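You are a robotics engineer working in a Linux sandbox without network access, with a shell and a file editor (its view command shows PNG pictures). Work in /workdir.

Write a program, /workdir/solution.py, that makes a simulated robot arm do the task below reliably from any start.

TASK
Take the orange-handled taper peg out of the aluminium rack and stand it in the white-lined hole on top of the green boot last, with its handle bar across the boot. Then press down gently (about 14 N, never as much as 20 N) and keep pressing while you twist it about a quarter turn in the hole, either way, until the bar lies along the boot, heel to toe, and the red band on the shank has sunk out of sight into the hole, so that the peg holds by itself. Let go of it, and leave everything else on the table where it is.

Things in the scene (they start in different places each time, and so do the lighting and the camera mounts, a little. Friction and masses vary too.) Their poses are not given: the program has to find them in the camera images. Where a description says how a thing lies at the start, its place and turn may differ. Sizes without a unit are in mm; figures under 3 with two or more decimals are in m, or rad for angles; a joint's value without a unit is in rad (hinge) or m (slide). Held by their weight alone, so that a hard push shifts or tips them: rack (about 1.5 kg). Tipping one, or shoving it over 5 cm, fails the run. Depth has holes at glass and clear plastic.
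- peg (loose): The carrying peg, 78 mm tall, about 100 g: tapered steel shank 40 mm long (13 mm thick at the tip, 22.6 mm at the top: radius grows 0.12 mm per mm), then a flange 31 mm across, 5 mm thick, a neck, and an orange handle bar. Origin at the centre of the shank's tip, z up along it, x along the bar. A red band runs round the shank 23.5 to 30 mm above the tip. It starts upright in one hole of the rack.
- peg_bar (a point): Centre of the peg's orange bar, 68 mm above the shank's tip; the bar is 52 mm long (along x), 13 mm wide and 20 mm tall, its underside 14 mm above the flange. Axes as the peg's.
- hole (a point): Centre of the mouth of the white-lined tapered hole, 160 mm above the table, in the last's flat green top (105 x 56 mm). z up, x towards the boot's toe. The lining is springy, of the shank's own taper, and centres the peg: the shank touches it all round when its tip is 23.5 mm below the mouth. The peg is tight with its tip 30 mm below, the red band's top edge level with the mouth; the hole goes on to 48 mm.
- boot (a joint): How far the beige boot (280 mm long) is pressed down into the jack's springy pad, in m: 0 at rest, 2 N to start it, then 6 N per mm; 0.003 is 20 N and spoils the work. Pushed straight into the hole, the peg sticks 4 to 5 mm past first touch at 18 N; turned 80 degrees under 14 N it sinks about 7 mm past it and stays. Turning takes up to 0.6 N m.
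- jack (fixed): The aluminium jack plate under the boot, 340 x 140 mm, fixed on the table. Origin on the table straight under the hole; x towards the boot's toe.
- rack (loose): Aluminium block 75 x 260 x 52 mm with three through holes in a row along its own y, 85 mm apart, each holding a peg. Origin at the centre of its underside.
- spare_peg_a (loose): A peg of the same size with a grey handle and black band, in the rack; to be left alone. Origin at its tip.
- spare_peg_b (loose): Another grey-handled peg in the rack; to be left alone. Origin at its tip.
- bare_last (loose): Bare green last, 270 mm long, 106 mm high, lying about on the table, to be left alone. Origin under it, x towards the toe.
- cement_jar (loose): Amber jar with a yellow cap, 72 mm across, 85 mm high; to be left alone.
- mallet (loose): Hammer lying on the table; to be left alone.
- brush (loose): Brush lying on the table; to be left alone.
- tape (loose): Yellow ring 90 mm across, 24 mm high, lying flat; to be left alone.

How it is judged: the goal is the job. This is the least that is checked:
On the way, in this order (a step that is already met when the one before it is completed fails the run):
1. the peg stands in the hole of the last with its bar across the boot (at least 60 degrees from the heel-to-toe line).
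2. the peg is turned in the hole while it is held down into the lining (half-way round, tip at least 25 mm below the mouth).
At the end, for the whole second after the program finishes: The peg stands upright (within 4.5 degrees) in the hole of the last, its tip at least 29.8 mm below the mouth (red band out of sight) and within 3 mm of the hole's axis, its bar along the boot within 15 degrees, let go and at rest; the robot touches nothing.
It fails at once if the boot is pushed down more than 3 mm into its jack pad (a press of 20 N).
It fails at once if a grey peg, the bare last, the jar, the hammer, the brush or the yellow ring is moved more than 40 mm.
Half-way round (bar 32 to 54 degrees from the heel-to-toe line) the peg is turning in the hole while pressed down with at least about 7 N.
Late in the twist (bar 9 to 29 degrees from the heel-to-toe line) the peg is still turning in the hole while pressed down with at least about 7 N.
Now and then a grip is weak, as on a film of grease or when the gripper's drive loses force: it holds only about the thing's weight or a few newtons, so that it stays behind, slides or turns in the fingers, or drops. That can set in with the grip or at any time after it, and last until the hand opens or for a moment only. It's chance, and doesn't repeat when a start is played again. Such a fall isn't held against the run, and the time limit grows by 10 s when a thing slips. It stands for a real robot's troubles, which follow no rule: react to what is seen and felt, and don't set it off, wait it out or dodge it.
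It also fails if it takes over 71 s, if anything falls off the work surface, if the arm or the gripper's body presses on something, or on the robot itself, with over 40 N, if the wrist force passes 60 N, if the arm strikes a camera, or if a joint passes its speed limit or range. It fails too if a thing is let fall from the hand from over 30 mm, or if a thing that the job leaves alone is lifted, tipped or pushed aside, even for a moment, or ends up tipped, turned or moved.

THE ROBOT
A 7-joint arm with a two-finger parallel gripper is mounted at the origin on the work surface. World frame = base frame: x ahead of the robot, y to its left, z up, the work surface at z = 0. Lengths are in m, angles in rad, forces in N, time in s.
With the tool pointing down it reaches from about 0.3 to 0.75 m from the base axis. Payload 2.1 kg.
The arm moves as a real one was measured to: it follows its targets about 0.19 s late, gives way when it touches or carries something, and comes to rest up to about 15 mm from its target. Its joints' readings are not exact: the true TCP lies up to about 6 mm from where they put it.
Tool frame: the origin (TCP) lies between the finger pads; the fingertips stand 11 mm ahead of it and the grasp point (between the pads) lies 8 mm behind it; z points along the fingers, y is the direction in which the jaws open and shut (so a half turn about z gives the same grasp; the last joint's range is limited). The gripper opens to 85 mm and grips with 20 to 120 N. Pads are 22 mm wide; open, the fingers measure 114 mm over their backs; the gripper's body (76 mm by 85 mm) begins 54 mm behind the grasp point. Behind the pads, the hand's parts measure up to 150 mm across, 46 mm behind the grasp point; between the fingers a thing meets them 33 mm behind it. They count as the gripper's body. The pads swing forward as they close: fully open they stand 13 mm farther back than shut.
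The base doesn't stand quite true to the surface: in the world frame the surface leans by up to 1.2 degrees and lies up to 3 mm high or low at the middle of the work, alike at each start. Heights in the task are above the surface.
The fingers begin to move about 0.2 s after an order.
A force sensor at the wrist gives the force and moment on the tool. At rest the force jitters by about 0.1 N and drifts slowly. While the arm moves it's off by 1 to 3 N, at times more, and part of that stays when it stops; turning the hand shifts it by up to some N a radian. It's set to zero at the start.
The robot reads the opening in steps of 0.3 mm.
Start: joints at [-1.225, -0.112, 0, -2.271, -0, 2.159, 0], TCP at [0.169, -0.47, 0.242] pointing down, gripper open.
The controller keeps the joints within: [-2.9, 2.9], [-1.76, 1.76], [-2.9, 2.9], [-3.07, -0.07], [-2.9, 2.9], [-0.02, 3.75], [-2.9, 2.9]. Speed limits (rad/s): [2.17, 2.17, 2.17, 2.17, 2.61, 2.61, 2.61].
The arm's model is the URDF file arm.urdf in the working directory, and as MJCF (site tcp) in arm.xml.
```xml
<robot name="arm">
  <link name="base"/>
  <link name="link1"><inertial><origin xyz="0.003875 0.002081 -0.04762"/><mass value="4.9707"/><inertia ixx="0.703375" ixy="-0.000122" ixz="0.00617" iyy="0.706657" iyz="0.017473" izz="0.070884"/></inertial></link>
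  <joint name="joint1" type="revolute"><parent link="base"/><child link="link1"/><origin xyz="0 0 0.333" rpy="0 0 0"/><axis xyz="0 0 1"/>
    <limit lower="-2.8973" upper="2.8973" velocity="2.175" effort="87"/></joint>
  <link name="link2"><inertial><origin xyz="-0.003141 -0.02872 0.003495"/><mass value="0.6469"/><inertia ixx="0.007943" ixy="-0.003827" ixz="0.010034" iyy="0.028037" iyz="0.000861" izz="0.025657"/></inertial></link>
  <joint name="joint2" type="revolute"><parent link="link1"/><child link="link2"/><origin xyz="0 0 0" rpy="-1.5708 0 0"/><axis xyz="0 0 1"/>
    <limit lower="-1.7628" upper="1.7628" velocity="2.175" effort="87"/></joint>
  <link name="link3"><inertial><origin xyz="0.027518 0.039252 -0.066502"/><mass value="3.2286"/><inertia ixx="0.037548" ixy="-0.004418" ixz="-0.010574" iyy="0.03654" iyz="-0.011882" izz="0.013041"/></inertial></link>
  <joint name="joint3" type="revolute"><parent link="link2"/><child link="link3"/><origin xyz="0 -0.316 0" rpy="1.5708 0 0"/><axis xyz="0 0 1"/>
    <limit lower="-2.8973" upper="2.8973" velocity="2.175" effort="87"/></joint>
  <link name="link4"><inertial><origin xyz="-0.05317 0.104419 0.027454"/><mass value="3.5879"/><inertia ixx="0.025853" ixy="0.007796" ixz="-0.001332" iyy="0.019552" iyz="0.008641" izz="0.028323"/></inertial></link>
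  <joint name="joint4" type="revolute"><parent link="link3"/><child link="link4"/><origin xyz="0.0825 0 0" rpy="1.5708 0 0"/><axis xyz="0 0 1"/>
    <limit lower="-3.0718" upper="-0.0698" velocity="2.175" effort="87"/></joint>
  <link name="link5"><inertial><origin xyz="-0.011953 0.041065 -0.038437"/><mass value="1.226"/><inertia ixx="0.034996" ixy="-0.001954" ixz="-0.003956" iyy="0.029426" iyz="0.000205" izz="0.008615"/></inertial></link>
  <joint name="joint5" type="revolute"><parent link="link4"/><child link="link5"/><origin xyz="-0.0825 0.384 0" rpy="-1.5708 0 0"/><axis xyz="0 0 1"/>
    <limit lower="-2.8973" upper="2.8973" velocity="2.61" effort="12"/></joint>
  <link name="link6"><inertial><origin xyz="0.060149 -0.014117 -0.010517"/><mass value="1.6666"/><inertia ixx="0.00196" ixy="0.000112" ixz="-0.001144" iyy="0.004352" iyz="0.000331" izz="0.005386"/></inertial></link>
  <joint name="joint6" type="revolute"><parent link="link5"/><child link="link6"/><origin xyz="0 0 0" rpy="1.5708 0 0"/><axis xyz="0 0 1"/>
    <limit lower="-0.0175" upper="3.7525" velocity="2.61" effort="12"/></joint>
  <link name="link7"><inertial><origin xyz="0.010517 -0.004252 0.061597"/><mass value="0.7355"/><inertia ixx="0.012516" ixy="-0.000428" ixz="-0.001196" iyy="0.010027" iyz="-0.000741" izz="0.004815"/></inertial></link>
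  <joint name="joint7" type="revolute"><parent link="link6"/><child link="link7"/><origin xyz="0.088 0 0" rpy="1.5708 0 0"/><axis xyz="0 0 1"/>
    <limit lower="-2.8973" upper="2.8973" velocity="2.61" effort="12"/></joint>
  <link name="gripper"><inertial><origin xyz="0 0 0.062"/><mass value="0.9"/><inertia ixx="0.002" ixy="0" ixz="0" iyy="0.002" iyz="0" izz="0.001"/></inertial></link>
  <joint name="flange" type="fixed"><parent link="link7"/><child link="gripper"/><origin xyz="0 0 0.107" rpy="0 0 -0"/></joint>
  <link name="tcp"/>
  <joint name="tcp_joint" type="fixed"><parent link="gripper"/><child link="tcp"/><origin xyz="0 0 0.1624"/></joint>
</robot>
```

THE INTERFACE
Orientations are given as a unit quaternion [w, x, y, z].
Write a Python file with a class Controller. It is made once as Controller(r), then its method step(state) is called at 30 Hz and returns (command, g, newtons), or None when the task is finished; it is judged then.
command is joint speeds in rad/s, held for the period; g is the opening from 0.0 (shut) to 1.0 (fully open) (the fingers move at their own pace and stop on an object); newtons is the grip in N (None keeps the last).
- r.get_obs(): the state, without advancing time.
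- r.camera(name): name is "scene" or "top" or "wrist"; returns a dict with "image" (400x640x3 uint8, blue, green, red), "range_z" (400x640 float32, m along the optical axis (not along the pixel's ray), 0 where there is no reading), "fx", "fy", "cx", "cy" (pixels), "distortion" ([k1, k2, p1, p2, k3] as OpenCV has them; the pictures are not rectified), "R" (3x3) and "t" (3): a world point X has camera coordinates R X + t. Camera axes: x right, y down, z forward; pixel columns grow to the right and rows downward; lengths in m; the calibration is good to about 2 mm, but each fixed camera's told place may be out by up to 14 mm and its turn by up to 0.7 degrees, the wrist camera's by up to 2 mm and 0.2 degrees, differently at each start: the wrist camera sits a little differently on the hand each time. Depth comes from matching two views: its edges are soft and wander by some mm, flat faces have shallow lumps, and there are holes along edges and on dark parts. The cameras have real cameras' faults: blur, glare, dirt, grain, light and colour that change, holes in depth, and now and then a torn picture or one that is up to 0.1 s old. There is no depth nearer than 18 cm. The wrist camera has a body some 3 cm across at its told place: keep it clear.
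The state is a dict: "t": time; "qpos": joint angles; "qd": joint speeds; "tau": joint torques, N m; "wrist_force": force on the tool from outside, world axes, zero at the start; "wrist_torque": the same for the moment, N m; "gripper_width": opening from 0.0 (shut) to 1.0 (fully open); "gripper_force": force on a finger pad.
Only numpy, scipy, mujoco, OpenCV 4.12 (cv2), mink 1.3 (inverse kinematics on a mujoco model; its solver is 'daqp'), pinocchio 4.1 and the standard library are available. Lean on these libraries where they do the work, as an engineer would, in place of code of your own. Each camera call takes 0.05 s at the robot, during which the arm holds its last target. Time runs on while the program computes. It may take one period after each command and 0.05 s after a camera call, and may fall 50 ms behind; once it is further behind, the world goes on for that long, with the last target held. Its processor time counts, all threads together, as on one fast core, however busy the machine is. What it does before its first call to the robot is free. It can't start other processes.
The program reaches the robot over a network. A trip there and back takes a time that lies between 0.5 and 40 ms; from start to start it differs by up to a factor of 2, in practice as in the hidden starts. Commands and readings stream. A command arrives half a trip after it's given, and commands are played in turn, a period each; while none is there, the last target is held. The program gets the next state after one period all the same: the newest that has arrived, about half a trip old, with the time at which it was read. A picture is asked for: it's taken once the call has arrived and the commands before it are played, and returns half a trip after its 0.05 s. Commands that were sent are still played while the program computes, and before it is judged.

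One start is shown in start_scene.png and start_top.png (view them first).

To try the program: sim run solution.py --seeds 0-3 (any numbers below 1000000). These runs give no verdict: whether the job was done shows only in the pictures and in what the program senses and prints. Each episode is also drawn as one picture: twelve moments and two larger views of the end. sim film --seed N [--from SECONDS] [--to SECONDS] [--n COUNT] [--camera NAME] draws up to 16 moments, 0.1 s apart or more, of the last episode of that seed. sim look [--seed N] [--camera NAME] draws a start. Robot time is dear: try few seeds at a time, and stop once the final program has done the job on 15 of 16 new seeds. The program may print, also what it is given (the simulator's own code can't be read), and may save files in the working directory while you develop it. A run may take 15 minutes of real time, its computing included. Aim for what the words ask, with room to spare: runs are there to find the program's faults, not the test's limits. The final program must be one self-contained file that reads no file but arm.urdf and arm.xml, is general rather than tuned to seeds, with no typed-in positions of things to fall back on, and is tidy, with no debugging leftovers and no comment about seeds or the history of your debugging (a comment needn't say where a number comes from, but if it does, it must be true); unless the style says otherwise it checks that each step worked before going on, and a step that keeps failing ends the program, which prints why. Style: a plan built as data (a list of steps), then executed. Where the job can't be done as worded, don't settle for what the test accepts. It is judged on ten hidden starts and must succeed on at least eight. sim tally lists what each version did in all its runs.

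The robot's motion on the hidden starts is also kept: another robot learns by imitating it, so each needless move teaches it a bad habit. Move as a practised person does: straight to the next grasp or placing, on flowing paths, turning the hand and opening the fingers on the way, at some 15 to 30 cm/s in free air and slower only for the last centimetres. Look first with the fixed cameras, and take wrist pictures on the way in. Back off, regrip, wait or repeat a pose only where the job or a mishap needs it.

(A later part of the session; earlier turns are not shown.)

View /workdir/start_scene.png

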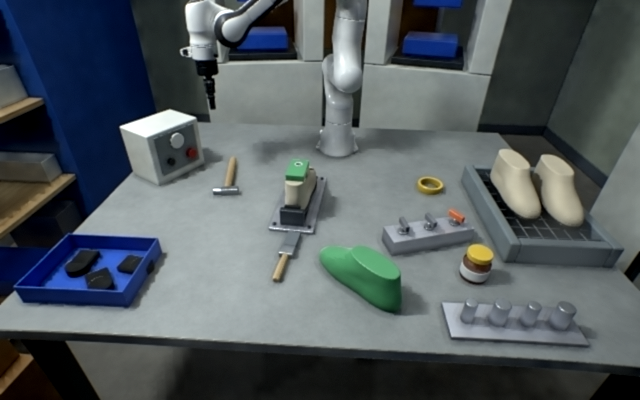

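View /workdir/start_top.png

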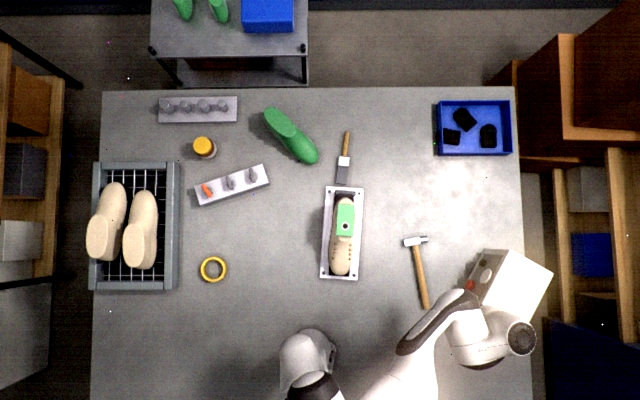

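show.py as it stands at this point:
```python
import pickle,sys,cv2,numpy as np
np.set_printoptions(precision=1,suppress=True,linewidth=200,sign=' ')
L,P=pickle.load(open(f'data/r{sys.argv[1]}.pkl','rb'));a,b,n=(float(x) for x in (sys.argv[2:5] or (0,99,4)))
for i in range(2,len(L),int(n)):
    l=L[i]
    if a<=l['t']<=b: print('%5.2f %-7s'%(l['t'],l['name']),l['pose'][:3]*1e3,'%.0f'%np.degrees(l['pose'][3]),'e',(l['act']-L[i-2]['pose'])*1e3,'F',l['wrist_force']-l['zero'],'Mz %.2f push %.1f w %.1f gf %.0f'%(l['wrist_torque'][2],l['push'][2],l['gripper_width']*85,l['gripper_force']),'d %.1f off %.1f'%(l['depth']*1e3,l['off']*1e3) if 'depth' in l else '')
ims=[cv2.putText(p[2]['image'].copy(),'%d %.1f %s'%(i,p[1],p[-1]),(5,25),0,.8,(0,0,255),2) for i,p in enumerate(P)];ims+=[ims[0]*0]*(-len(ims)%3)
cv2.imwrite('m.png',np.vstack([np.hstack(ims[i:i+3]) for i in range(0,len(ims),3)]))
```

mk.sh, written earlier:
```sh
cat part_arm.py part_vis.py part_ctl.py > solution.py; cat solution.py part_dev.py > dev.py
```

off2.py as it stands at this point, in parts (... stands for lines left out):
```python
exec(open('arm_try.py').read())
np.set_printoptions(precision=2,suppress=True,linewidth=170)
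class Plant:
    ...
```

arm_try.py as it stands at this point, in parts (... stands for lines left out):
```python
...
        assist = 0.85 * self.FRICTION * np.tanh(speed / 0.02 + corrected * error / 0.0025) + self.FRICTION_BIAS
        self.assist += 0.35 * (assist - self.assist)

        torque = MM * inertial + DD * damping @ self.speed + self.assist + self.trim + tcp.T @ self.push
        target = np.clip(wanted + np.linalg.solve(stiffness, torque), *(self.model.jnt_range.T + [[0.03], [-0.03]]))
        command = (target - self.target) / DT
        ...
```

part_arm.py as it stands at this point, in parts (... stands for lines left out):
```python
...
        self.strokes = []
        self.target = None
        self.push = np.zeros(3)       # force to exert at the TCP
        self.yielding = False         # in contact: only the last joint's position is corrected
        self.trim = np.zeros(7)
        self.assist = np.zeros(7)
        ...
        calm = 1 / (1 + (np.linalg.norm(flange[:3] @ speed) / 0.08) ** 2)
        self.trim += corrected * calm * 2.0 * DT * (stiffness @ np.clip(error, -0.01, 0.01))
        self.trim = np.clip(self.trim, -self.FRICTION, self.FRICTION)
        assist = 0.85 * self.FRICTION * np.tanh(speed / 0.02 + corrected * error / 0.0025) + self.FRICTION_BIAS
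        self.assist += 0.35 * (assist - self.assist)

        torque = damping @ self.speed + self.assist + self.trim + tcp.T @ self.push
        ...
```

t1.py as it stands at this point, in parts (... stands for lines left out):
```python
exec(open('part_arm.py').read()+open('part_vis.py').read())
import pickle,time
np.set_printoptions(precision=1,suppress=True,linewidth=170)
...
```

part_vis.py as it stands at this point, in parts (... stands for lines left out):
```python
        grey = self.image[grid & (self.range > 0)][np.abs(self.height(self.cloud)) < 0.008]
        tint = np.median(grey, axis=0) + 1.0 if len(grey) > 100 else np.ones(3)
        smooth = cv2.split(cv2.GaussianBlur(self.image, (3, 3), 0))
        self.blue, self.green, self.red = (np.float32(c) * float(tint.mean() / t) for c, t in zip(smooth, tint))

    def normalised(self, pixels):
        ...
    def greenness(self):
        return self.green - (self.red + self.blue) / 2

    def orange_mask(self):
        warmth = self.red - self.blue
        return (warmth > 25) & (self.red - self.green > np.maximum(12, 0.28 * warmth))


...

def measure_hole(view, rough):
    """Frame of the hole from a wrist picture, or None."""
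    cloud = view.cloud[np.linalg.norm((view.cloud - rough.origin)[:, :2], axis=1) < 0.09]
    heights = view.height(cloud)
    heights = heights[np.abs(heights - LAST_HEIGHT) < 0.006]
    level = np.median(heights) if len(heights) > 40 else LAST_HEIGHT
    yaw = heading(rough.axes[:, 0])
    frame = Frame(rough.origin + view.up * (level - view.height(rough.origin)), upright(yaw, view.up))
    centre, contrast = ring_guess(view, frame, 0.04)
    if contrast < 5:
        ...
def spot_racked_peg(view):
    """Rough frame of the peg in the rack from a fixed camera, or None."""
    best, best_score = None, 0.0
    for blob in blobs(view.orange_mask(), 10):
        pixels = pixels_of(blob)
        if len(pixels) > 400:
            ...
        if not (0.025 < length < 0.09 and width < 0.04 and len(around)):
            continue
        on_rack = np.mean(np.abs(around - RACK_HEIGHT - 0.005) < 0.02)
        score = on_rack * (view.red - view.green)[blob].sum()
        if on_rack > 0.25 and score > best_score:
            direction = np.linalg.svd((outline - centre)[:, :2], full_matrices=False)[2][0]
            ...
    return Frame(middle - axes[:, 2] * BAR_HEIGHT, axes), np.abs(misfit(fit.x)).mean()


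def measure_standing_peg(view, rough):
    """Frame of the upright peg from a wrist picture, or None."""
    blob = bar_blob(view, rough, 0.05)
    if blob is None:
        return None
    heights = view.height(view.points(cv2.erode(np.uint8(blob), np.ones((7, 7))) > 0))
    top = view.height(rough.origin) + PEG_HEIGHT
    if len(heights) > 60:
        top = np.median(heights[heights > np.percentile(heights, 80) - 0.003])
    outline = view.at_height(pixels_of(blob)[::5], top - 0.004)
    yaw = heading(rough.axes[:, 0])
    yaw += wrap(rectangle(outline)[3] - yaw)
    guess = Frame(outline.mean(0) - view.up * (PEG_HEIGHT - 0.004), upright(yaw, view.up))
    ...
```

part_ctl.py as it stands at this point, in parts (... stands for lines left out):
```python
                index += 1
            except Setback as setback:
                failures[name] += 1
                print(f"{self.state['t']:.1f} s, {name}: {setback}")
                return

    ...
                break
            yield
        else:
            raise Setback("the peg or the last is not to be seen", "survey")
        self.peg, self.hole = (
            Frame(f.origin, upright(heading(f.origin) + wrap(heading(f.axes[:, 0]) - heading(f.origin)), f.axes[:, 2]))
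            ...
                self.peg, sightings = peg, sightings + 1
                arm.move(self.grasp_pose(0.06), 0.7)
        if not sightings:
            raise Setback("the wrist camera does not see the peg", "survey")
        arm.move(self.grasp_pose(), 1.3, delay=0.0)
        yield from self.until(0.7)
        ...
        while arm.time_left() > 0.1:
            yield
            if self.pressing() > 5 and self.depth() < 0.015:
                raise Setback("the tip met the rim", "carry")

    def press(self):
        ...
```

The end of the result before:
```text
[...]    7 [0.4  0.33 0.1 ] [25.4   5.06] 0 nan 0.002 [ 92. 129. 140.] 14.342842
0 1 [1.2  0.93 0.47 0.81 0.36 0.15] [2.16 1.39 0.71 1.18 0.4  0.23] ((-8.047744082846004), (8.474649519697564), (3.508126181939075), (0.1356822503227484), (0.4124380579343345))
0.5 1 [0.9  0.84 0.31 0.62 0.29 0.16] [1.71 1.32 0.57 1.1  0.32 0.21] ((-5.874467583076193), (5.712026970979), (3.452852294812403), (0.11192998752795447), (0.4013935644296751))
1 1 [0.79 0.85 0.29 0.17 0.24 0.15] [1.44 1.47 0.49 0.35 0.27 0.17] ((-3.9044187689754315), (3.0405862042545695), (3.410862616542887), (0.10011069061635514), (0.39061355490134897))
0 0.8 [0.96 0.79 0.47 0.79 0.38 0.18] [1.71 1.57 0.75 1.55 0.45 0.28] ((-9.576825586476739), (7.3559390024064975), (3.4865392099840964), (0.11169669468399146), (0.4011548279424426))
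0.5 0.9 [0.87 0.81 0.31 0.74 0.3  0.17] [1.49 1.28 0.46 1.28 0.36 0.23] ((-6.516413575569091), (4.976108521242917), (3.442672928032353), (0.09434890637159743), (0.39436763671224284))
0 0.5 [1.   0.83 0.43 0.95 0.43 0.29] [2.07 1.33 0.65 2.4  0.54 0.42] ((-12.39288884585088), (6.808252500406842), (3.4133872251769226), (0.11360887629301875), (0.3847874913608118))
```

```bash
cd /workdir; python - <<'E'
s=open('arm_try.py').read().replace("MM * inertial + DD * damping","inertial + damping")
s=s.replace('''        self.yielding = False ''','''        self.creep = np.zeros(3)      # velocity the TCP is taken to have when friction is made up for
        self.yielding = False ''')
s=s.replace('''        assist = 0.85 * self.FRICTION * np.tanh(speed / 0.02 + corrected * error / 0.0025) + self.FRICTION_BIAS
''','''        sliding = speed + np.linalg.lstsq(flange, np.r_[self.creep, 0, 0, 0], rcond=None)[0]
        assist = 0.85 * self.FRICTION * np.tanh(sliding / 0.02 + corrected * error / 0.0025) + self.FRICTION_BIAS
''')
open('part_arm.py','w').write(s)
s=open('part_vis.py').read()
s=s.replace("(np.float32(c) * float(tint.mean() / t) for c, t in zip(smooth, tint))","(\n            np.minimum(np.float32(c) * float(tint.max() / t), 255) for c, t in zip(smooth, tint))")
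s=s.replace('''    def orange_mask(self):
        warmth = self.red - self.blue
        return (warmth > 25) & (self.red - self.green > np.maximum(12, 0.28 * warmth))''','''    def orange_mask(self, least=15):
        warmth = self.red - self.blue
        return (warmth > 1.5 * least) & (self.red - self.green > np.maximum(least, 0.28 * warmth))''')
s=s.replace("    for blob in blobs(view.orange_mask(), 10):","    for blob in (b for least in (13, 25, 45) for b in blobs(view.orange_mask(least), 12)):")
s=s.replace("score = on_rack * (view.red - view.green)[blob].sum()","score = on_rack * (view.red - view.green)[blob].mean() * min(len(pixels), 40)")
s=s.replace('''def measure_standing_peg(view, rough):''','''def bar_top_height(view, blob):
    """Height of the bar's top face over the table by depth, or None where there is too little of it."""
    heights = view.height(view.points(cv2.erode(np.uint8(blob), np.ones((13, 13))) > 0))
    if len(heights) < 60:
        return None
    return np.median(heights[heights > np.percentile(heights, 80) - 0.003])


def last_top_height(view, hole):
    """Height of the last's top face over the table by depth, or None."""
    heights = view.height(view.cloud[np.linalg.norm((view.cloud - hole.origin)[:, :2], axis=1) < 0.09])
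    heights = heights[np.abs(heights - LAST_HEIGHT) < 0.005]
    return np.median(heights) if len(heights) > 40 else None


def measure_standing_peg(view, rough):''')
a=s.index("    heights = view.height(view.points(cv2.erode(np.uint8(blob), np.ones((7");b=s.index("    outline = view.at_height(pixels_of(blob)[::5]")
s=s[:a]+"    top = bar_top_height(view, blob) or view.height(rough.origin) + PEG_HEIGHT\n"+s[b:]
a=s.index("    cloud = view.cloud[np.linalg.norm((view.cloud - rough");b=s.index("    yaw = heading(rough.axes[:, 0])\n    frame")
s=s[:a]+"    level = last_top_height(view, rough) or LAST_HEIGHT\n"+s[b:]
open('part_vis.py','w').write(s)
E
OMP_NUM_THREADS=1 python t1.py | head -16
cat > part_ctl.py <<'E'


# ---------------------------------------------------------------- the job

FULL_OPENING = 0.085
READY_OPENING = 0.045
GRIP_FORCE = 80.0
TCP_BELOW_BAR = 0.0112     # leaves the fingertips about 2 mm above the flange
TOUCH_DEPTH = 0.0235
TIGHT_DEPTH = 0.030
PRESS_FORCE = 15.5
CRUISE = 0.27              # m/s
TURN_RATE = 1.0            # rad/s
ACROSS = np.radians(97)    # the twist runs from a little past square ...
ALONG = np.radians(-3)     # ... to a little past the heel-to-toe line

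FETCH = ["survey", "reach", "grip", "lift"]
PLACE = ["carry", "insert"]
TIGHTEN = ["press", "twist", "release", "inspect"]
JOB = FETCH + PLACE + TIGHTEN
MOST_SETBACKS = 4          # of any one step


class Setback(Exception):
    """A step did not work. `remedy` is the list of steps that replaces the rest of the plan."""

    def __init__(self, reason, remedy):
        super().__init__(reason)
        self.remedy = remedy


class Controller:
    def __init__(self, r):
        self.robot = r
        self.arm = Arm()
        self.opening = FULL_OPENING
        self.peg = None       # frame of the peg where it stands
        self.held = None      # frame of the peg in the tool's frame
        self.hole = None
        self.forces = deque(maxlen=15)
        self.zero = np.zeros(3)
        self.routine = self.execute(JOB)

    def step(self, state):
        self.state = state
        self.arm.sense(state)
        self.forces.append(np.array(state["wrist_force"]))
        if next(self.routine, "finished") == "finished":
            return None
        return self.arm.command(), self.opening / FULL_OPENING, GRIP_FORCE

    def execute(self, steps):
        plan, setbacks = deque(steps), Counter()
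        while plan:
            name = plan.popleft()
            try:
                yield from getattr(self, name)()
            except Setback as setback:
                print(f"{self.state['t']:.1f} s, {name}: {setback}")
                setbacks[name] += 1
                plan = deque(setback.remedy)
                if setbacks[name] >= MOST_SETBACKS or not plan:
                    print(f"Giving up: '{name}' keeps failing.")
                    return

    # ------------------------------------------------------------ senses

    def look(self, camera="wrist"):
        return View(self.robot.camera(camera))

    def wait(self, seconds):
        for _ in range(round(seconds / DT)):
            yield

    def until(self, time_left=0.0):
        while self.arm.time_left() > time_left:
            yield

    def width(self):
        return self.state["gripper_width"] * FULL_OPENING

    def pressing(self):
        return (np.mean(list(self.forces)[-3:], axis=0) - self.zero) @ self.hole.axes[:, 2]

    def carried(self):
        arm = self.arm
        return Frame(arm.position + arm.axes @ self.held.origin, arm.axes @ self.held.axes)

    def depth(self):
        return (self.hole.origin - self.carried().origin) @ self.hole.axes[:, 2]

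    def off_axis(self):
        return np.linalg.norm(np.cross(self.hole.origin - self.carried().origin, self.hole.axes[:, 2]))

    def bar_angle(self, peg):
        return heading(self.hole.axes.T @ peg.axes[:, 0])

    def see_held(self, view, freedom):
        """The peg's frame in the tool's frame as this wrist picture shows it, or None."""
        axes = view.R.T @ self.camera_in_tool.axes.T
        position = view.centre - axes @ self.camera_in_tool.origin
        expected = Frame(position + axes @ self.held.origin, axes @ self.held.axes)
        blob = bar_blob(view, expected, 0.03)
        if blob is None:
            return None
        peg, misfit = fit_bar(view, blob, expected, np.array(freedom))
        print("held", (axes.T @ (peg.origin - position) * 1e3).round(1), round(misfit, 2))
        return Frame(axes.T @ (peg.origin - position), axes.T @ peg.axes) if misfit < 1.5 else None

    # ------------------------------------------------------------ poses

    def grasp_pose(self, clearance=0.0):
        up = self.peg.axes[:, 2]
        position = self.peg.origin + up * (BAR_HEIGHT - TCP_BELOW_BAR + clearance)
        return tool_pose(position, self.peg.axes @ FLIP, self.arm.goal[3])

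    def pose_in_hole(self, depth, angle):
        axes = self.hole.axes @ turn(angle * UP) @ self.held.axes.T
        tip = self.hole.origin - self.hole.axes[:, 2] * depth
        pose = tool_pose(tip - axes @ self.held.origin, axes, 0.0)
        pose[3] = heading(pose) + wrap(pose[3] - heading(pose), 2 * np.pi)
        return pose

    def travel_time(self, pose):
        change = pose - self.arm.goal
        return max(np.linalg.norm(change[:2]) / CRUISE, abs(change[3]) / TURN_RATE) + 0.8

    # ------------------------------------------------------------ steps

    def survey(self):
        """Find the peg and the hole with the fixed cameras."""
        for camera in ("top", "top", "scene", "scene"):
            view = self.look(camera)
            peg, hole = spot_racked_peg(view), spot_last(view)
            if peg and hole:
                break
            yield
        else:
            raise Setback("the peg or the last is not to be seen", JOB)
        self.peg, self.hole = outward(peg), outward(hole)
        self.peg_to_hole = hole.origin - peg.origin

    def reach(self):
        """Fly to the peg and come down round its bar, correcting from wrist pictures on the way."""
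        arm = self.arm
        above = self.grasp_pose(0.06)
        travel = self.travel_time(above)
        drop = above[2] - arm.goal[2]
        arm.move(np.r_[above[:2], arm.goal[2], above[3:]], travel, ramp=0.8)
        arm.shift([0, 0, drop], 1.6, delay=travel - 1.1, ramp=0.8)
        self.opening = READY_OPENING
        yield from self.until(0.85)
        for _ in range(6):
            if self.sight_peg():
                break
            yield from self.wait(0.2)
        else:
            raise Setback("the wrist camera does not see the peg", [])
        arm.move(self.grasp_pose(0.06), 0.7)
        arm.move(self.grasp_pose(), 1.4, delay=0.3)
        for time_left in (1.1, 0.6):
            yield from self.until(time_left)
            if self.sight_peg():
                arm.move(self.grasp_pose(), 0.5)
        yield from self.until(0.15)
        # The fixed camera errs alike at both places, so the peg's correction serves the hole too.
        self.hole = Frame(self.peg.origin + self.peg_to_hole, self.hole.axes)

    def sight_peg(self):
        peg = measure_standing_peg(self.look(), self.peg)
        print("peg", peg and (peg.origin * 1e3).round(1))
        self.peg = peg or self.peg
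        return peg is not None

    def grip(self):
        """Close on the bar and see how it sits in the fingers."""
        arm = self.arm
        self.opening = 0.0
        for _ in range(round(1.0 / DT)):
            yield
            if self.state["gripper_force"] > 0.5 * GRIP_FORCE:
                break
        yield from self.wait(0.07)
        self.grip_width = self.width()
        if abs(self.grip_width - 0.012) > 0.004:
            raise Setback(f"the fingers closed to {self.grip_width * 1000:.0f} mm", [])
        view = self.look()
        self.camera_in_tool = Frame(arm.axes.T @ (view.centre - arm.position), arm.axes.T @ view.R.T)
        pitch = (arm.axes.T @ self.peg.axes[:, 2])[0]
        self.held = Frame(arm.axes.T @ (self.peg.origin - arm.position) * [1, 0, 1], FLIP @ turn([0, pitch, 0]))
        print("pre ", (self.held.origin * 1e3).round(1))
        self.held = self.see_held(view, [0.0007, 0.003, 0.0005, 1e-4, 1e-4, 0.005]) or self.held

    def lift(self):
        """Draw the peg out of the rack, making sure that it comes along."""
        arm = self.arm
        ahead = heading(self.hole.origin) + wrap(arm.goal[3] - heading(arm.goal), 2 * np.pi)
        self.side = 1 if wrap(ahead - heading(self.hole.axes[:, 0]), 2 * np.pi) > np.radians(45) else -1
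        start = arm.position[2]
        arm.shift([0, 0, self.pose_in_hole(-0.055, 0)[2] - arm.goal[2]], 1.6, ramp=0.8)
        while arm.position[2] < start + 0.012 and arm.time_left() > 0:
            yield
        self.see_held(self.look(), [0.001, 0.001, 0.006, 1e-4, 0.01, 0.005])

    def carry(self):
        """Bring the peg over the hole, bar across the boot, and line it up from wrist pictures."""
        arm = self.arm
        above = self.pose_in_hole(-0.055, self.side * ACROSS)
        travel = self.travel_time(above)
        arm.move(above, travel, delay=0.05, ramp=0.8)
        arm.move(self.pose_in_hole(-0.012, self.side * ACROSS), 1.3, delay=travel - 0.35, ramp=0.65)
        for time_left in (0.95, 0.6, 0.3):
            yield from self.until(time_left)
            view = self.look()
            hole = measure_hole(view, self.hole)
            self.see_held(view, [0.001, 0.001, 0.006, 1e-4, 0.01, 0.005])
            print("hole", hole and (hole.origin * 1e3).round(1))
            self.hole = hole or self.hole
            arm.move(self.pose_in_hole(-0.012, self.side * ACROSS), max(0.3, time_left - 0.3))

    def insert(self):
        """Lower the shank into the hole until it is about to meet the lining."""
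        arm = self.arm
        for _ in range(round(1.5 / DT)):
            if self.off_axis() < 0.0012:
                break
            yield
        self.zero = np.median(self.forces, axis=0)
        arm.move(self.pose_in_hole(TOUCH_DEPTH - 0.001, self.side * ACROSS), 1.4, ramp=0.5)
        free = []
        while arm.time_left() > 0.1:
            yield
            if self.depth() < TOUCH_DEPTH - 0.005:
                free.append(self.forces[-1])
                if self.pressing() > 5:
                    raise Setback("the tip met the rim", [])
        self.zero = np.median(free, axis=0)

    def regulate(self, aim):
        """One period of pressing down with `aim` newtons."""
        up = self.hole.axes[:, 2]
        error = np.clip(self.aims[0] - self.pressing(), -4, 2)
        self.extra = np.clip(self.extra + 2.0 * DT * error, -6, 4)
        self.aims.append(aim)
        self.arm.push = -up * (0.85 * aim + self.extra)
        self.arm.creep = -up * 0.02

    def press(self):
        """Build up the press."""
        arm = self.arm
        self.extra, self.aims = 0.0, deque([0.0] * 7, maxlen=7)
        arm.yielding = True
        arm.shift(-self.hole.axes[:, 2] * 0.006, 1.0)
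        for k in range(round(3.0 / DT)):
            self.regulate(min(15 * DT * k, PRESS_FORCE))
            yield
            if k * DT > 1.0 and self.pressing() > PRESS_FORCE - 2.0:
                return
        raise Setback("the press does not build up", [])

    def twist(self):
        """Turn the bar along the boot, pressing all the while."""
        arm = self.arm
        angle = self.side * ALONG - self.bar_angle(self.carried())
        arm.shift(np.r_[-self.hole.axes[:, 2] * 0.003, angle], abs(angle) / TW + 0.5, ramp=0.5)
        for _ in range(round((arm.time_left() + 0.15) / DT)):
            self.regulate(PRESS_FORCE)
            yield

    def release(self):
        """Ease off, open the fingers and draw back."""
        arm = self.arm
        up = self.hole.axes[:, 2]
        full, arm.creep = arm.push, up * 0.02
        arm.shift(up * 0.002, 0.6)
        for k in range(1, 19):
            arm.push = full * (1 + np.cos(np.pi * k / 18)) / 2
            if k == 15:
                self.opening = READY_OPENING
            yield
        arm.creep = np.zeros(3)
        yield from self.wait(0.2)
        self.peg = self.carried()
        arm.yielding = False
        arm.shift(up * 0.08, 1.1)
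        yield from self.until()

    def inspect(self):
        """Measure how deep the peg sits and how its bar lies."""
        view = self.look()
        peg = measure_standing_peg(view, self.peg)
        sunk = PEG_HEIGHT - bar_top_height(view, bar_blob(view, peg, 0.03)) + last_top_height(view, self.hole)
        print("sunk", sunk, np.degrees(self.bar_angle(peg)), self.peg.origin[2] - self.hole.origin[2])
        yield


def outward(frame):
    """The frame or its half turn, whichever has x pointing away from the robot."""
    bearing = heading(frame.origin)
    return Frame(frame.origin, upright(bearing + wrap(heading(frame.axes[:, 0]) - bearing), frame.axes[:, 2]))
TW = 0.65
E
sh mk.sh; sim run dev.py --seeds 0 | tee o.txt; python show.py $(grep -oP 'log \K\d+' o.txt) 3.3 99 4 | cut -c1-190
```

```text
0 top (array([ 500. , -225.6,  159.8]), -21.9) (array([500.3, 204.5,  17.3]), -25.3) 0.028
0 scene (array([ 484.8, -226.5,  171.9]), -23.7) (array([480. , 210.6,  32. ]), -22.7) 0.026
1 top (array([ 404. , -289.8,  148. ]), 9.0) (array([414.6, 336. ,  12.6]), -20.2) 0.022
1 scene (array([ 450.3, -345.6,  152.9]), 10.1) (array([426.2, 322.9,  15. ]), -24.3) 0.018
2 top (array([ 430.6, -162.6,  166.7]), -21.0) (array([613.3, 239.4,  24.2]), -59.4) 0.024
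2 scene (array([ 421.2, -153.6,  155.6]), -16.7) (array([602.9, 249.2,  15. ]), -44.7) 0.021
3 top (array([ 427.3, -181.5,  163.6]), 4.9) (array([572.1, 179.6,  15.9]), -19.9) 0.025
3 scene (array([ 428.9, -170.4,  155. ]), 4.2) (array([579.5, 191.8,   9.1]), -18.3) 0.019
4 top (array([ 485.9, -244.3,  147.5]), 21.7) (array([655.7,  56.4,   2.5]), -24.6) 0.020
4 scene (array([ 486.2, -254.1,  172.6]), 21.3) (array([648. ,  49.5,  25.3]), -20.4) 0.025
5 top (array([ 607.5, -261.1,  151. ]), -13.4) (array([410.7, 149.6,   8.6]), -0.3) 0.019
5 scene (array([ 612.1, -268.2,  164.9]), -12.5) (array([407.8, 147. ,  20.6]), 1.2) 0.020
6 top (array([ 450.9, -248.1,  159.4]), -7.4) (array([462.1, 365.6,  14. ]), -8.3) 0.030
6 scene (array([ 467.1, -245.2,  163.8]), -4.9) (array([472.8, 364.7,  24.2]), -12.8) 0.017
7 top (array([ 474.4, -283.1,  154.7]), -18.6) (array([485.6, 120.7,  10.8]), -20.1) 0.018
7 scene (array([ 465.1, -267.2,  166.3]), -21.3) (array([480.9, 133.7,  23.3]), -16.3) 0.015
seed 0: ran (18.68 s)
  peaks (forces smoothed over 0.04 s; joint_speed as a share of its limit): {'wrist_N': 14.82, 'joint_speed': 0.34}
  printed:
    peg [495.3 203.7  21. ]
    peg [494.9 205.9  21.5]
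    peg [494.8 206.6  21.5]
    pre  [ 0.  0. 58.]
    held [-0.5 -1.4 58.3] 0.32
    held [-0.4 -1.4 58.7] 0.38
    held [-0.3 -1.5 58.5] 0.36
    hole [ 493.4 -233.4  165. ]
    held [-0.  -0.7 59.6] 0.46
    hole [ 493.5 -233.2  165.1]
    held [-0.3  0.1 56.4] 0.89
    hole [ 493.7 -232.7  165.1]
    sunk 0.02991875070540731 2.817719170205319 -0.030017884061945888
    log 435200
seed 0 drawn, picture: /workdir/pics/film_12_0.png
1 run
 3.37 reach   [ 497.7  196.6  186. ] -26 e [-0.1  0.9  0.1  7.5 -5.3 -2.8] F [-3.8 -1.  -0.3] Mz 0.04 push 0.0 w 44.9 gf 0 
 3.50 reach   [ 499.6  202.2  168.9] -26 e [-0.3 -0.7  1.5  7.5 -6.1  1.5] F [-3.1  0.1 -1. ] Mz 0.03 push 0.0 w 44.9 gf 0 
 3.63 reach   [ 498.   203.5  155.2] -26 e [ 1.6 -1.1  4.2  8.2 -2.1  2.5] F [-4.4 -0.9 -1.5] Mz 0.04 push 0.0 w 44.9 gf 0 
 3.77 reach   [ 495.8  203.9  145.1] -26 e [ 1.4 -0.3  4.3  3.9  4.8  3.6] F [-3.7 -1.3  0.2] Mz 0.02 push 0.0 w 44.9 gf 0 
 3.90 reach   [ 494.6  204.1  136.7] -27 e [-0.6  0.5  3.5 -1.   7.3  4.1] F [-3.9 -1.1 -1.1] Mz 0.02 push 0.0 w 44.9 gf 0 
 4.09 reach   [ 494.5  204.3  128.5] -27 e [-2.   0.7  0.5 -4.5  4.3  3.3] F [-4.  -1.1 -0. ] Mz 0.02 push 0.0 w 44.9 gf 0 
 4.22 reach   [ 494.4  205.2  119.2] -26 e [-1.1  0.3  3.  -6.1  3.2  3. ] F [-3.7 -1.5  0.4] Mz 0.02 push 0.0 w 44.9 gf 0 
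 4.36 reach   [ 494.3  205.9  108.3] -26 e [ 0.3 -0.2  5.4 -9.   2.3  1.6] F [-4.1 -0.8 -0.3] Mz 0.02 push 0.0 w 44.9 gf 0 
 4.49 reach   [ 494.4  206.    97.2] -26 e [ 0.5 -0.3  5.5 -7.7  2.3  0.6] F [-3.7  0.1 -0.3] Mz 0.02 push 0.0 w 44.9 gf 0 
 4.67 reach   [ 494.4  206.    88. ] -26 e [-0.6 -0.5 -0.2 -6.3  1.6  2.1] F [-4.1 -1.8 -0.7] Mz 0.03 push 0.0 w 44.9 gf 0 
 4.81 reach   [ 494.4  206.3   81.8] -26 e [-0.5 -0.5  0.7 -6.5  1.2  2.3] F [-4.1 -1.3 -0.5] Mz 0.01 push 0.0 w 44.9 gf 0 
 4.94 reach   [ 494.4  206.6   78.9] -26 e [-0.3 -0.3  1.4 -5.5  1.2  1.1] F [-3.6 -0.6  0.1] Mz 0.02 push 0.0 w 44.9 gf 0 
 5.08 grip    [ 494.4  206.6   78.3] -26 e [-0.2 -0.   1.4 -3.6  1.2  0.5] F [-4.  -0.9 -0.5] Mz 0.04 push 0.0 w 44.9 gf 0 
 5.21 grip    [ 494.4  206.6   78.3] -26 e [-0.2 -0.1  1.3 -3.4  1.2  0.6] F [-4.1 -1.  -0.1] Mz 0.02 push 0.0 w 44.9 gf 0 
 5.34 grip    [ 494.4  206.6   78.3] -26 e [-0.2 -0.1  1.3 -3.4  1.2  0.7] F [-4.  -0.8 -0. ] Mz 0.03 push 0.0 w 26.8 gf 0 
 5.47 grip    [ 494.4  206.6   78.3] -26 e [ 0.  -0.   1.4 -3.1  1.2  0. ] F [-3.7 -0.4  0.2] Mz 0.03 push 0.0 w 11.8 gf 78 
 5.66 lift    [ 494.4  206.6   79. ] -26 e [ 0.  -0.   1.1 -2.9  1.1  0. ] F [-4.2 -0.9  1.8] Mz 0.02 push 0.0 w 11.8 gf 79 d 148.2 off 429.8
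 5.79 lift    [ 494.4  206.6   84. ] -26 e [ 0.   0.  -1.2 -2.9  1.1 -0.1] F [-4.  -0.9  0.2] Mz 0.03 push 0.0 w 11.8 gf 78 d 148.2 off 429.8
 5.92 lift    [ 494.4  206.6   96.4] -26 e [ 0.5  0.2 -7.8 -2.9  1.9 -1.8] F [-3.4 -0.8 -1. ] Mz 0.03 push 0.0 w 11.8 gf 78 d 146.4 off 430.0
 6.06 carry   [ 494.4  206.6  117.2] -26 e [  0.1   0.  -13.7  -2.6   0.8   0.5] F [-3.6 -0.6 -2.3] Mz 0.02 push 0.0 w 11.8 gf 78 d 135.7 off 429.9
 6.24 carry   [ 494.4  206.1  145.4] -26 e [ 1.4  0.6 -7.2 -2.   1.5 -1.6] F [-5.  -1.2 -0.4] Mz 0.01 push 0.0 w 11.8 gf 78 d 104.5 off 430.9
 6.38 carry   [ 494.4  201.5  177.8] -27 e [  1.    2.3 -11.9   5.3   1.   -1. ] F [-3.6 -0.9 -1.9] Mz 0.03 push 0.0 w 11.8 gf 78 d 78.4 off 430.9
 6.51 carry   [ 494.4  189.4  210.2] -30 e [  0.7   6.5 -14.   24.2  -0.5   1. ] F [-7.  -0.6 -1.9] Mz 0.05 push 0.0 w 11.8 gf 78 d 47.5 off 427.4
 6.64 carry   [ 494.4  168.2  238.3] -34 e [  1.5   9.7 -12.2  37.5  -1.5   1.3] F [-3.1 -0.2 -0.4] Mz 0.04 push 0.0 w 11.8 gf 78 d 14.8 off 414.4
 6.78 carry   [ 494.3  138.8  259.2] -41 e [ 2.2 11.2 -8.9 46.8 -2.6  0.7] F [-3.7 -0.2 -0.5] Mz 0.04 push 0.0 w 11.8 gf 78 d -13.7 off 390.6
 6.91 carry   [ 494.2  104.3  271.5] -48 e [ 2.5 11.5 -5.5 51.1 -3.9  0.9] F [-4.2  1.2  1.4] Mz 0.03 push 0.0 w 11.8 gf 78 d -34.1 off 358.6
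 7.04 carry   [ 494.2   68.7  276.5] -56 e [ 2.9 10.7 -3.  49.8 -5.2  0.7] F [-2.  -1.2  0.8] Mz 0.01 push 0.0 w 11.8 gf 78 d -45.4 off 322.5
 7.17 carry   [ 494.1   33.1  277.2] -63 e [ 2.6 10.  -2.7 47.8 -6.6  1.4] F [-2.4  1.   0.7] Mz 0.02 push 0.0 w 11.8 gf 78 d -48.5 off 286.1
 7.31 carry   [494.   -2.5 277.2] -71 e [ 1.8 10.1 -3.9 47.5 -7.9  3.6] F [-0.3  0.9 -0.7] Mz 0.00 push 0.0 w 11.8 gf 78 d -47.9 off 250.5
 7.44 carry   [494.  -38.1 277.2] -79 e [ 1.5 10.3 -4.4 47.8 -8.9  4. ] F [-1.1  2.6 -1.6] Mz -0.01 push 0.0 w 11.8 gf 78 d -47.8 off 214.9
 7.58 carry   [493.9 -73.7 277.2] -86 e [-0.3 10.3 -4.2 47.9 -9.7  2.7] F [ 2.   0.5 -3.1] Mz -0.00 push 0.0 w 11.8 gf 78 d -48.5 off 179.1
 7.71 carry   [ 493.8 -109.3  277.2] -94 e [ -2.2  10.4  -2.5  48.  -10.9   0.5] F [ 0.7  1.3 -1. ] Mz 0.00 push 0.0 w 11.8 gf 78 d -50.6 off 143.6
 7.84 carry   [ 493.7 -144.5  277.2] -101 e [ -2.1  10.7  -1.6  48.2 -11.8   0.3] F [ 2.8 -0.2 -0.3] Mz 0.01 push 0.0 w 11.8 gf 78 d -52.0 off 108.1
 7.97 carry   [ 493.7 -176.3  277.3] -108 e [ -1.6   9.6  -2.1  44.2 -12.    1.9] F [ 1.4 -1.8 -1.3] Mz -0.02 push 0.0 w 11.8 gf 78 d -52.0 off 72.8
 8.11 carry   [ 493.6 -200.7  277.3] -114 e [ -1.3   6.5  -2.8  33.8 -11.7   4. ] F [ 2.6 -2.8  0.3] Mz -0.00 push 0.0 w 11.8 gf 78 d -51.6 off 41.1
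 8.24 carry   [ 493.6 -216.2  277.1] -117 e [ -1.3   2.8  -3.1  21.1 -11.3   5.5] F [ 3.8 -2.8 -0.5] Mz -0.02 push 0.0 w 11.8 gf 78 d -51.6 off 17.4
 8.38 carry   [ 493.6 -223.2  275.7] -118 e [ -1.2  -0.2  -2.5  10.2 -10.9   6.4] F [ 3.1 -4.3 -0.9] Mz -0.01 push 0.0 w 11.8 gf 78 d -51.9 off 3.7
 8.51 carry   [ 493.6 -224.7  271.8] -119 e [ -1.4  -1.6  -0.9   4.5 -10.2   7.4] F [ 3.6 -2.2 -0.8] Mz 0.02 push 0.0 w 11.8 gf 78 d -50.9 off 2.6
 8.69 carry   [ 493.5 -225.1  265.3] -119 e [-1.7 -0.4  0.6  5.2 -5.8 12.7] F [ 3.4 -2.6 -0.9] Mz 0.01 push 0.0 w 11.8 gf 78 d -46.2 off 8.4
 8.82 carry   [ 493.2 -227.3  257.1] -119 e [-0.7  0.9  3.   4.6 -4.   9.1] F [ 3.7 -2.  -1.8] Mz 0.02 push 0.0 w 11.8 gf 78 d -41.0 off 8.3
 9.01 carry   [ 492.8 -230.6  248.9] -118 e [-0.1  1.  -0.6  0.7  0.3  2.6] F [ 3.8 -2.6 -0.2] Mz -0.01 push 0.0 w 11.8 gf 78 d -29.0 off 5.1
 9.14 carry   [ 492.6 -232.5  242.1] -118 e [-0.1  1.5 -0.6 -1.8  6.2  1.2] F [ 4.  -2.7 -0.7] Mz 0.00 push 0.0 w 11.8 gf 78 d -21.3 off 2.8
 9.28 insert  [ 492.6 -232.7  237.6] -118 e [ 0.3  1.3  0.2 -3.2  6.9 -0.6] F [ 0.2  0.1  0.1] Mz 0.01 push 0.0 w 11.8 gf 78 d -16.3 off 1.2
 9.47 insert  [ 492.7 -232.3  235.1] -118 e [ 0.   1.2  0.2 -2.4  5.4 -1.1] F [ 0.  -0.1 -0.2] Mz 0.01 push 0.0 w 11.8 gf 78 d -13.0 off 1.1
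 9.60 insert  [ 492.8 -232.2  232.5] -118 e [-0.2  0.7  2.1 -1.6  4.3 -1. ] F [ 0.4 -0.1  0.3] Mz 0.00 push 0.0 w 11.8 gf 78 d -12.7 off 0.9
 9.73 insert  [ 492.7 -232.2  228.3] -118 e [ 0.   0.4  3.7 -0.8  2.8 -1.8] F [ 0.2 -0.1  0.1] Mz 0.01 push 0.0 w 11.8 gf 78 d -10.9 off 0.6
 9.87 insert  [ 492.7 -232.2  223.2] -118 e [ 0.1  0.2  3.1 -0.2  2.  -1.6] F [-0.2 -0.  -0. ] Mz 0.00 push 0.0 w 11.8 gf 78 d -5.5 off 0.4
10.00 insert  [ 492.7 -232.2  218.1] -118 e [ 0.   0.2  1.4  0.2  2.1 -0.6] F [-0.   0.8 -0.7] Mz 0.02 push 0.0 w 11.8 gf 78 d 1.3 off 0.3
10.13 insert  [ 492.6 -232.3  213. ] -118 e [ 0.1  0.3  0.5  0.3  2.3 -0. ] F [ 0.5  0.5 -1.2] Mz 0.01 push 0.0 w 11.8 gf 78 d 7.3 off 0.4
10.27 insert  [ 492.6 -232.3  207.9] -118 e [ 0.1  0.2  0.5  0.4  2.2 -0. ] F [-0.6 -0.1 -0.5] Mz 0.00 push 0.0 w 11.8 gf 78 d 12.4 off 0.4
10.40 insert  [ 492.6 -232.3  203.7] -118 e [ 0.3  0.3  0.8  0.8  1.8 -0.8] F [ 0.   0.8  0.3] Mz -0.00 push 0.0 w 11.8 gf 78 d 16.9 off 0.5
10.53 insert  [ 492.5 -232.3  201.4] -118 e [ 0.7  0.6  0.7  1.6  1.4 -1.7] F [ 0.6  0.4  0.3] Mz 0.01 push 0.0 w 11.8 gf 78 d 20.3 off 1.1
10.67 press   [ 492.5 -232.3  200.9] -118 e [ 0.7  0.8  0.7  2.   1.5 -1.5] F [ 0.5  0.3  0.4] Mz -0.01 push -0.4 w 11.8 gf 78 d 21.7 off 1.2
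10.80 press   [ 492.5 -232.3  200.6] -118 e [ 0.7  0.8  0.9  2.   1.5 -1.5] F [ 0.3  0.2  0.7] Mz 0.00 push -2.0 w 11.8 gf 78 d 21.7 off 1.2
10.93 press   [ 492.5 -232.3  199.7] -118 e [ 0.7  1.   0.4  2.1  1.8 -0.9] F [ 1.   0.3  1. ] Mz -0.01 push -3.5 w 11.8 gf 78 d 22.7 off 1.3
11.07 press   [ 492.5 -232.3  198.3] -118 e [ 0.9  1.2 -1.   2.6  2.  -0.6] F [ 0.6  0.7  4. ] Mz 0.01 push -5.4 w 11.8 gf 78 d 25.4 off 1.6
11.20 press   [ 492.5 -232.3  196.7] -118 e [ 0.9  1.2 -0.1  2.7  2.3 -0.2] F [ 0.1  0.8  6.1] Mz 0.00 push -6.9 w 11.8 gf 79 d 25.9 off 1.6
11.33 press   [ 492.5 -232.3  195.5] -118 e [ 0.9  1.2  0.8  2.7  1.9 -0.9] F [-0.1  0.7  7.8] Mz 0.01 push -8.4 w 11.8 gf 79 d 26.5 off 1.6
11.47 press   [ 492.5 -232.3  195. ] -118 e [ 0.8  1.3  1.2  2.7  1.7 -1.5] F [ 0.2  0.8  9.1] Mz 0.01 push -10.1 w 11.8 gf 79 d 27.0 off 1.6
11.60 press   [ 492.5 -232.3  194.9] -118 e [ 0.8  1.3  1.   2.5  1.6 -1.6] F [  0.3   0.9  10.8] Mz -0.00 push -11.9 w 11.8 gf 79 d 27.5 off 1.6
11.73 press   [ 492.5 -232.3  194.9] -118 e [ 0.7  1.3  0.5  2.   1.8 -1.3] F [  0.8   0.7  12.4] Mz -0.01 push -13.0 w 11.8 gf 80 d 28.0 off 1.6
11.87 press   [ 492.5 -232.3  194.9] -118 e [ 0.7  1.3  0.2  1.9  1.9 -0.9] F [  0.4   0.8  13.3] Mz -0.00 push -13.3 w 11.8 gf 80 d 28.3 off 1.6
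12.00 press   [ 492.5 -232.3  194.9] -118 e [ 0.7  1.3  0.1  1.9  2.  -0.9] F [  0.7   0.9  13.4] Mz -0.01 push -13.9 w 11.8 gf 80 d 28.4 off 1.6
12.13 twist   [ 492.5 -232.3  194.9] -118 e [ 0.7  1.3 -0.   1.8  2.  -0.7] F [  0.6   0.9  13.8] Mz -0.00 push -14.4 w 11.8 gf 80 d 28.5 off 1.6
12.27 twist   [ 492.5 -232.3  194.8] -117 e [ 0.7  1.4 -0.1 -7.4  2.1 -0.6] F [  0.4   0.6  14.3] Mz -0.00 push -14.8 w 11.8 gf 80 d 28.6 off 1.7
12.40 twist   [ 492.5 -232.3  194.7] -114 e [  0.7   1.4  -0.3 -29.4   2.1  -0.5] F [-0.3  0.9 14.1] Mz -0.06 push -15.1 w 11.8 gf 80 d 28.8 off 1.7
12.53 twist   [ 492.5 -232.3  194.6] -109 e [  0.8   1.3  -0.6 -40.5   2.1  -0.6] F [  0.1   2.1  15.2] Mz -0.07 push -15.3 w 11.8 gf 80 d 29.3 off 1.8
12.67 twist   [ 492.5 -232.3  194.4] -104 e [  0.9   1.3  -0.9 -38.6   2.1  -0.7] F [-0.8  0.7 14.5] Mz -0.10 push -15.4 w 11.8 gf 80 d 29.7 off 1.9
12.80 twist   [ 492.5 -232.4  194.3] -99 e [  1.    1.3  -1.1 -34.2   2.1  -0.7] F [-0.7  1.9 14.8] Mz -0.13 push -15.6 w 11.8 gf 80 d 30.1 off 2.1
12.93 twist   [ 492.5 -232.4  194.1] -94 e [  1.2   1.2  -1.2 -31.5   1.9  -1.1] F [-0.3  1.6 14.7] Mz -0.12 push -15.7 w 11.8 gf 80 d 30.4 off 2.2
13.07 twist   [ 492.5 -232.4  194. ] -89 e [  1.3   1.2  -1.3 -28.8   1.8  -1.3] F [-0.2  2.8 15. ] Mz -0.13 push -15.8 w 11.8 gf 80 d 30.6 off 2.3
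13.20 twist   [ 492.5 -232.4  193.8] -84 e [  1.5   1.2  -1.5 -26.7   1.7  -1.6] F [-1.2  2.7 15.4] Mz -0.14 push -15.9 w 11.8 gf 80 d 30.9 off 2.5
13.33 twist   [ 492.5 -232.4  193.7] -79 e [  1.6   1.2  -1.5 -25.1   1.6  -1.9] F [-1.2  3.  15. ] Mz -0.14 push -16.1 w 11.8 gf 80 d 31.1 off 2.6
13.47 twist   [ 492.5 -232.4  193.5] -74 e [  1.7   1.2  -1.6 -23.6   1.5  -2.1] F [-2.3  3.8 15.8] Mz -0.17 push -16.2 w 11.8 gf 80 d 31.3 off 2.8
13.60 twist   [ 492.5 -232.4  193.4] -69 e [  1.8   1.2  -1.6 -23.6   1.4  -2.3] F [-2.3  3.8 14.4] Mz -0.21 push -16.3 w 11.8 gf 80 d 31.4 off 3.0
13.73 twist   [ 492.5 -232.4  193.2] -64 e [  2.    1.3  -1.5 -23.3   1.2  -2.7] F [-2.9  4.1 15.4] Mz -0.20 push -16.5 w 11.8 gf 80 d 31.6 off 3.1
13.87 twist   [ 492.5 -232.4  193.1] -59 e [  2.1   1.3  -1.6 -22.6   1.2  -2.9] F [-3.7  3.7 15.7] Mz -0.16 push -16.4 w 11.8 gf 80 d 31.7 off 3.2
14.00 twist   [ 492.5 -232.4  192.9] -54 e [  2.2   1.4  -1.5 -22.    1.1  -3. ] F [-3.8  4.3 16.5] Mz -0.19 push -16.3 w 11.8 gf 80 d 31.9 off 3.4
14.13 twist   [ 492.5 -232.4  192.8] -49 e [  2.3   1.4  -1.5 -21.4   1.   -3.4] F [-4.5  3.7 15.3] Mz -0.15 push -16.1 w 11.8 gf 80 d 31.9 off 3.5
14.27 twist   [ 492.5 -232.4  192.7] -45 e [  2.4   1.5  -1.4 -20.9   0.9  -3.5] F [-4.2  3.2 14.8] Mz -0.17 push -16.1 w 11.8 gf 80 d 32.1 off 3.6
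14.40 twist   [ 492.5 -232.4  192.5] -40 e [  2.5   1.7  -1.4 -20.9   0.9  -3.6] F [-4.3  2.7 15. ] Mz -0.19 push -16.2 w 11.8 gf 80 d 32.2 off 3.9
14.53 twist   [ 492.5 -232.4  192.4] -35 e [  2.7   1.8  -1.4 -21.    0.8  -3.9] F [-4.9  4.1 15.5] Mz -0.12 push -16.3 w 11.8 gf 80 d 32.3 off 3.9
14.67 twist   [ 492.5 -232.4  192.2] -30 e [  2.7   1.9  -1.4 -20.8   0.8  -4. ] F [-5.7  3.5 15.6] Mz -0.20 push -16.3 w 11.8 gf 80 d 32.4 off 4.0
14.80 twist   [ 492.5 -232.4  192.1] -25 e [  2.8   2.   -1.3 -21.6   0.8  -4. ] F [-6.   3.7 16.1] Mz -0.20 push -16.3 w 11.8 gf 80 d 32.5 off 4.1
14.93 twist   [ 492.5 -232.4  191.9] -21 e [  2.9   2.1  -1.2 -16.1   0.7  -4.3] F [-6.5  3.  15.2] Mz -0.18 push -16.4 w 11.8 gf 80 d 32.6 off 4.2
15.07 twist   [ 492.5 -232.4  191.9] -19 e [ 2.9  2.2 -1.3 -2.4  0.7 -4.3] F [-6.8  3.3 16.1] Mz -0.19 push -16.5 w 11.8 gf 80 d 32.7 off 4.3
15.20 twist   [ 492.5 -232.4  191.9] -18 e [ 2.9  2.3 -1.3  8.6  0.8 -4.2] F [-6.7  3.  15.7] Mz -0.16 push -16.4 w 11.8 gf 80 d 32.8 off 4.4
15.33 twist   [ 492.5 -232.4  191.9] -18 e [ 2.9  2.3 -1.3  9.9  0.8 -4.2] F [-6.7  3.  15.7] Mz -0.13 push -16.3 w 11.8 gf 80 d 32.7 off 4.4
15.47 release [ 492.5 -232.4  191.9] -18 e [ 2.9  2.3 -1.3  9.7  0.8 -4.2] F [-6.7  3.  15.7] Mz -0.11 push -15.2 w 11.8 gf 80 d 32.7 off 4.4
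15.60 release [ 492.5 -232.4  192.4] -18 e [ 3.   2.3 -1.5  8.   0.7 -4.3] F [-6.8  2.8 15.3] Mz -0.10 push -11.0 w 11.8 gf 80 d 32.7 off 4.4
15.73 release [ 492.5 -232.4  193.3] -18 e [ 3.1  2.2 -1.3  6.4  0.1 -5.6] F [-7.1  3.4 10.6] Mz -0.09 push -5.4 w 11.8 gf 80 d 31.8 off 4.4
15.87 release [ 492.5 -232.4  193.8] -18 e [ 3.2  2.2 -0.9  5.6 -0.4 -6.8] F [-7.4  3.3  4.7] Mz -0.08 push -1.1 w 11.8 gf 79 d 30.6 off 4.4
16.00 release [ 492.5 -232.4  193.9] -18 e [ 3.2  2.1 -0.5  5.6 -0.8 -7.5] F [-7.3  3.1  1.2] Mz -0.09 push -0.0 w 11.8 gf 78 d 30.0 off 4.4
16.13 release [ 492.5 -232.4  193.9] -18 e [ 3.2  2.1 -0.6  5.4 -0.7 -7.4] F [-8.2  1.1  1.2] Mz 0.04 push -0.0 w 20.0 gf 0 d 30.0 off 4.3
16.27 release [ 492.5 -232.4  194.3] -18 e [ 3.2  2.  -0.5  5.3 -0.8 -7.4] F [-8.4  1.1  1. ] Mz 0.03 push -0.0 w 39.9 gf 0 d 30.0 off 4.2
16.40 release [ 492.5 -232.3  198.5] -18 e [ 3.1  1.8 -2.   4.9 -1.  -7.9] F [-8.9  1.   0.8] Mz 0.04 push -0.0 w 44.9 gf 0 d 29.7 off 4.0
16.53 release [ 492.6 -232.3  209.5] -18 e [ 2.4  1.  -5.1  3.5 -1.  -6.9] F [-8.7  1.8  0.6] Mz 0.04 push -0.0 w 44.9 gf 0 d 25.3 off 3.0
16.67 release [ 492.7 -232.2  226.6] -18 e [ 2.   0.3 -6.4  2.4 -0.8 -5.2] F [-8.6  1.7  1.3] Mz 0.02 push -0.0 w 44.9 gf 0 d 12.3 off 2.1
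16.80 release [ 492.9 -232.1  245.8] -18 e [ 1.9 -0.  -5.3  2.  -1.  -5.2] F [-7.8  1.7  1.1] Mz 0.04 push -0.0 w 44.9 gf 0 d -7.6 off 1.8
16.93 release [ 493.  -232.   261.7] -18 e [ 1.7 -0.1 -2.5  1.7 -1.4 -5.6] F [-7.1  0.1  1. ] Mz 0.05 push -0.0 w 44.9 gf 0 d -28.5 off 1.6
17.07 release [ 493.  -232.   270.9] -18 e [ 1.4 -0.2  0.6  1.5 -1.7 -5.8] F [-8.2  0.   2. ] Mz 0.04 push -0.0 w 44.9 gf 0 d -44.4 off 1.4
17.20 release [ 493.1 -231.9  273.7] -18 e [ 1.2 -0.2  2.3  1.4 -1.5 -5.2] F [-8.1  0.8  1.4] Mz 0.02 push -0.0 w 44.9 gf 0 d -51.9 off 1.4
```

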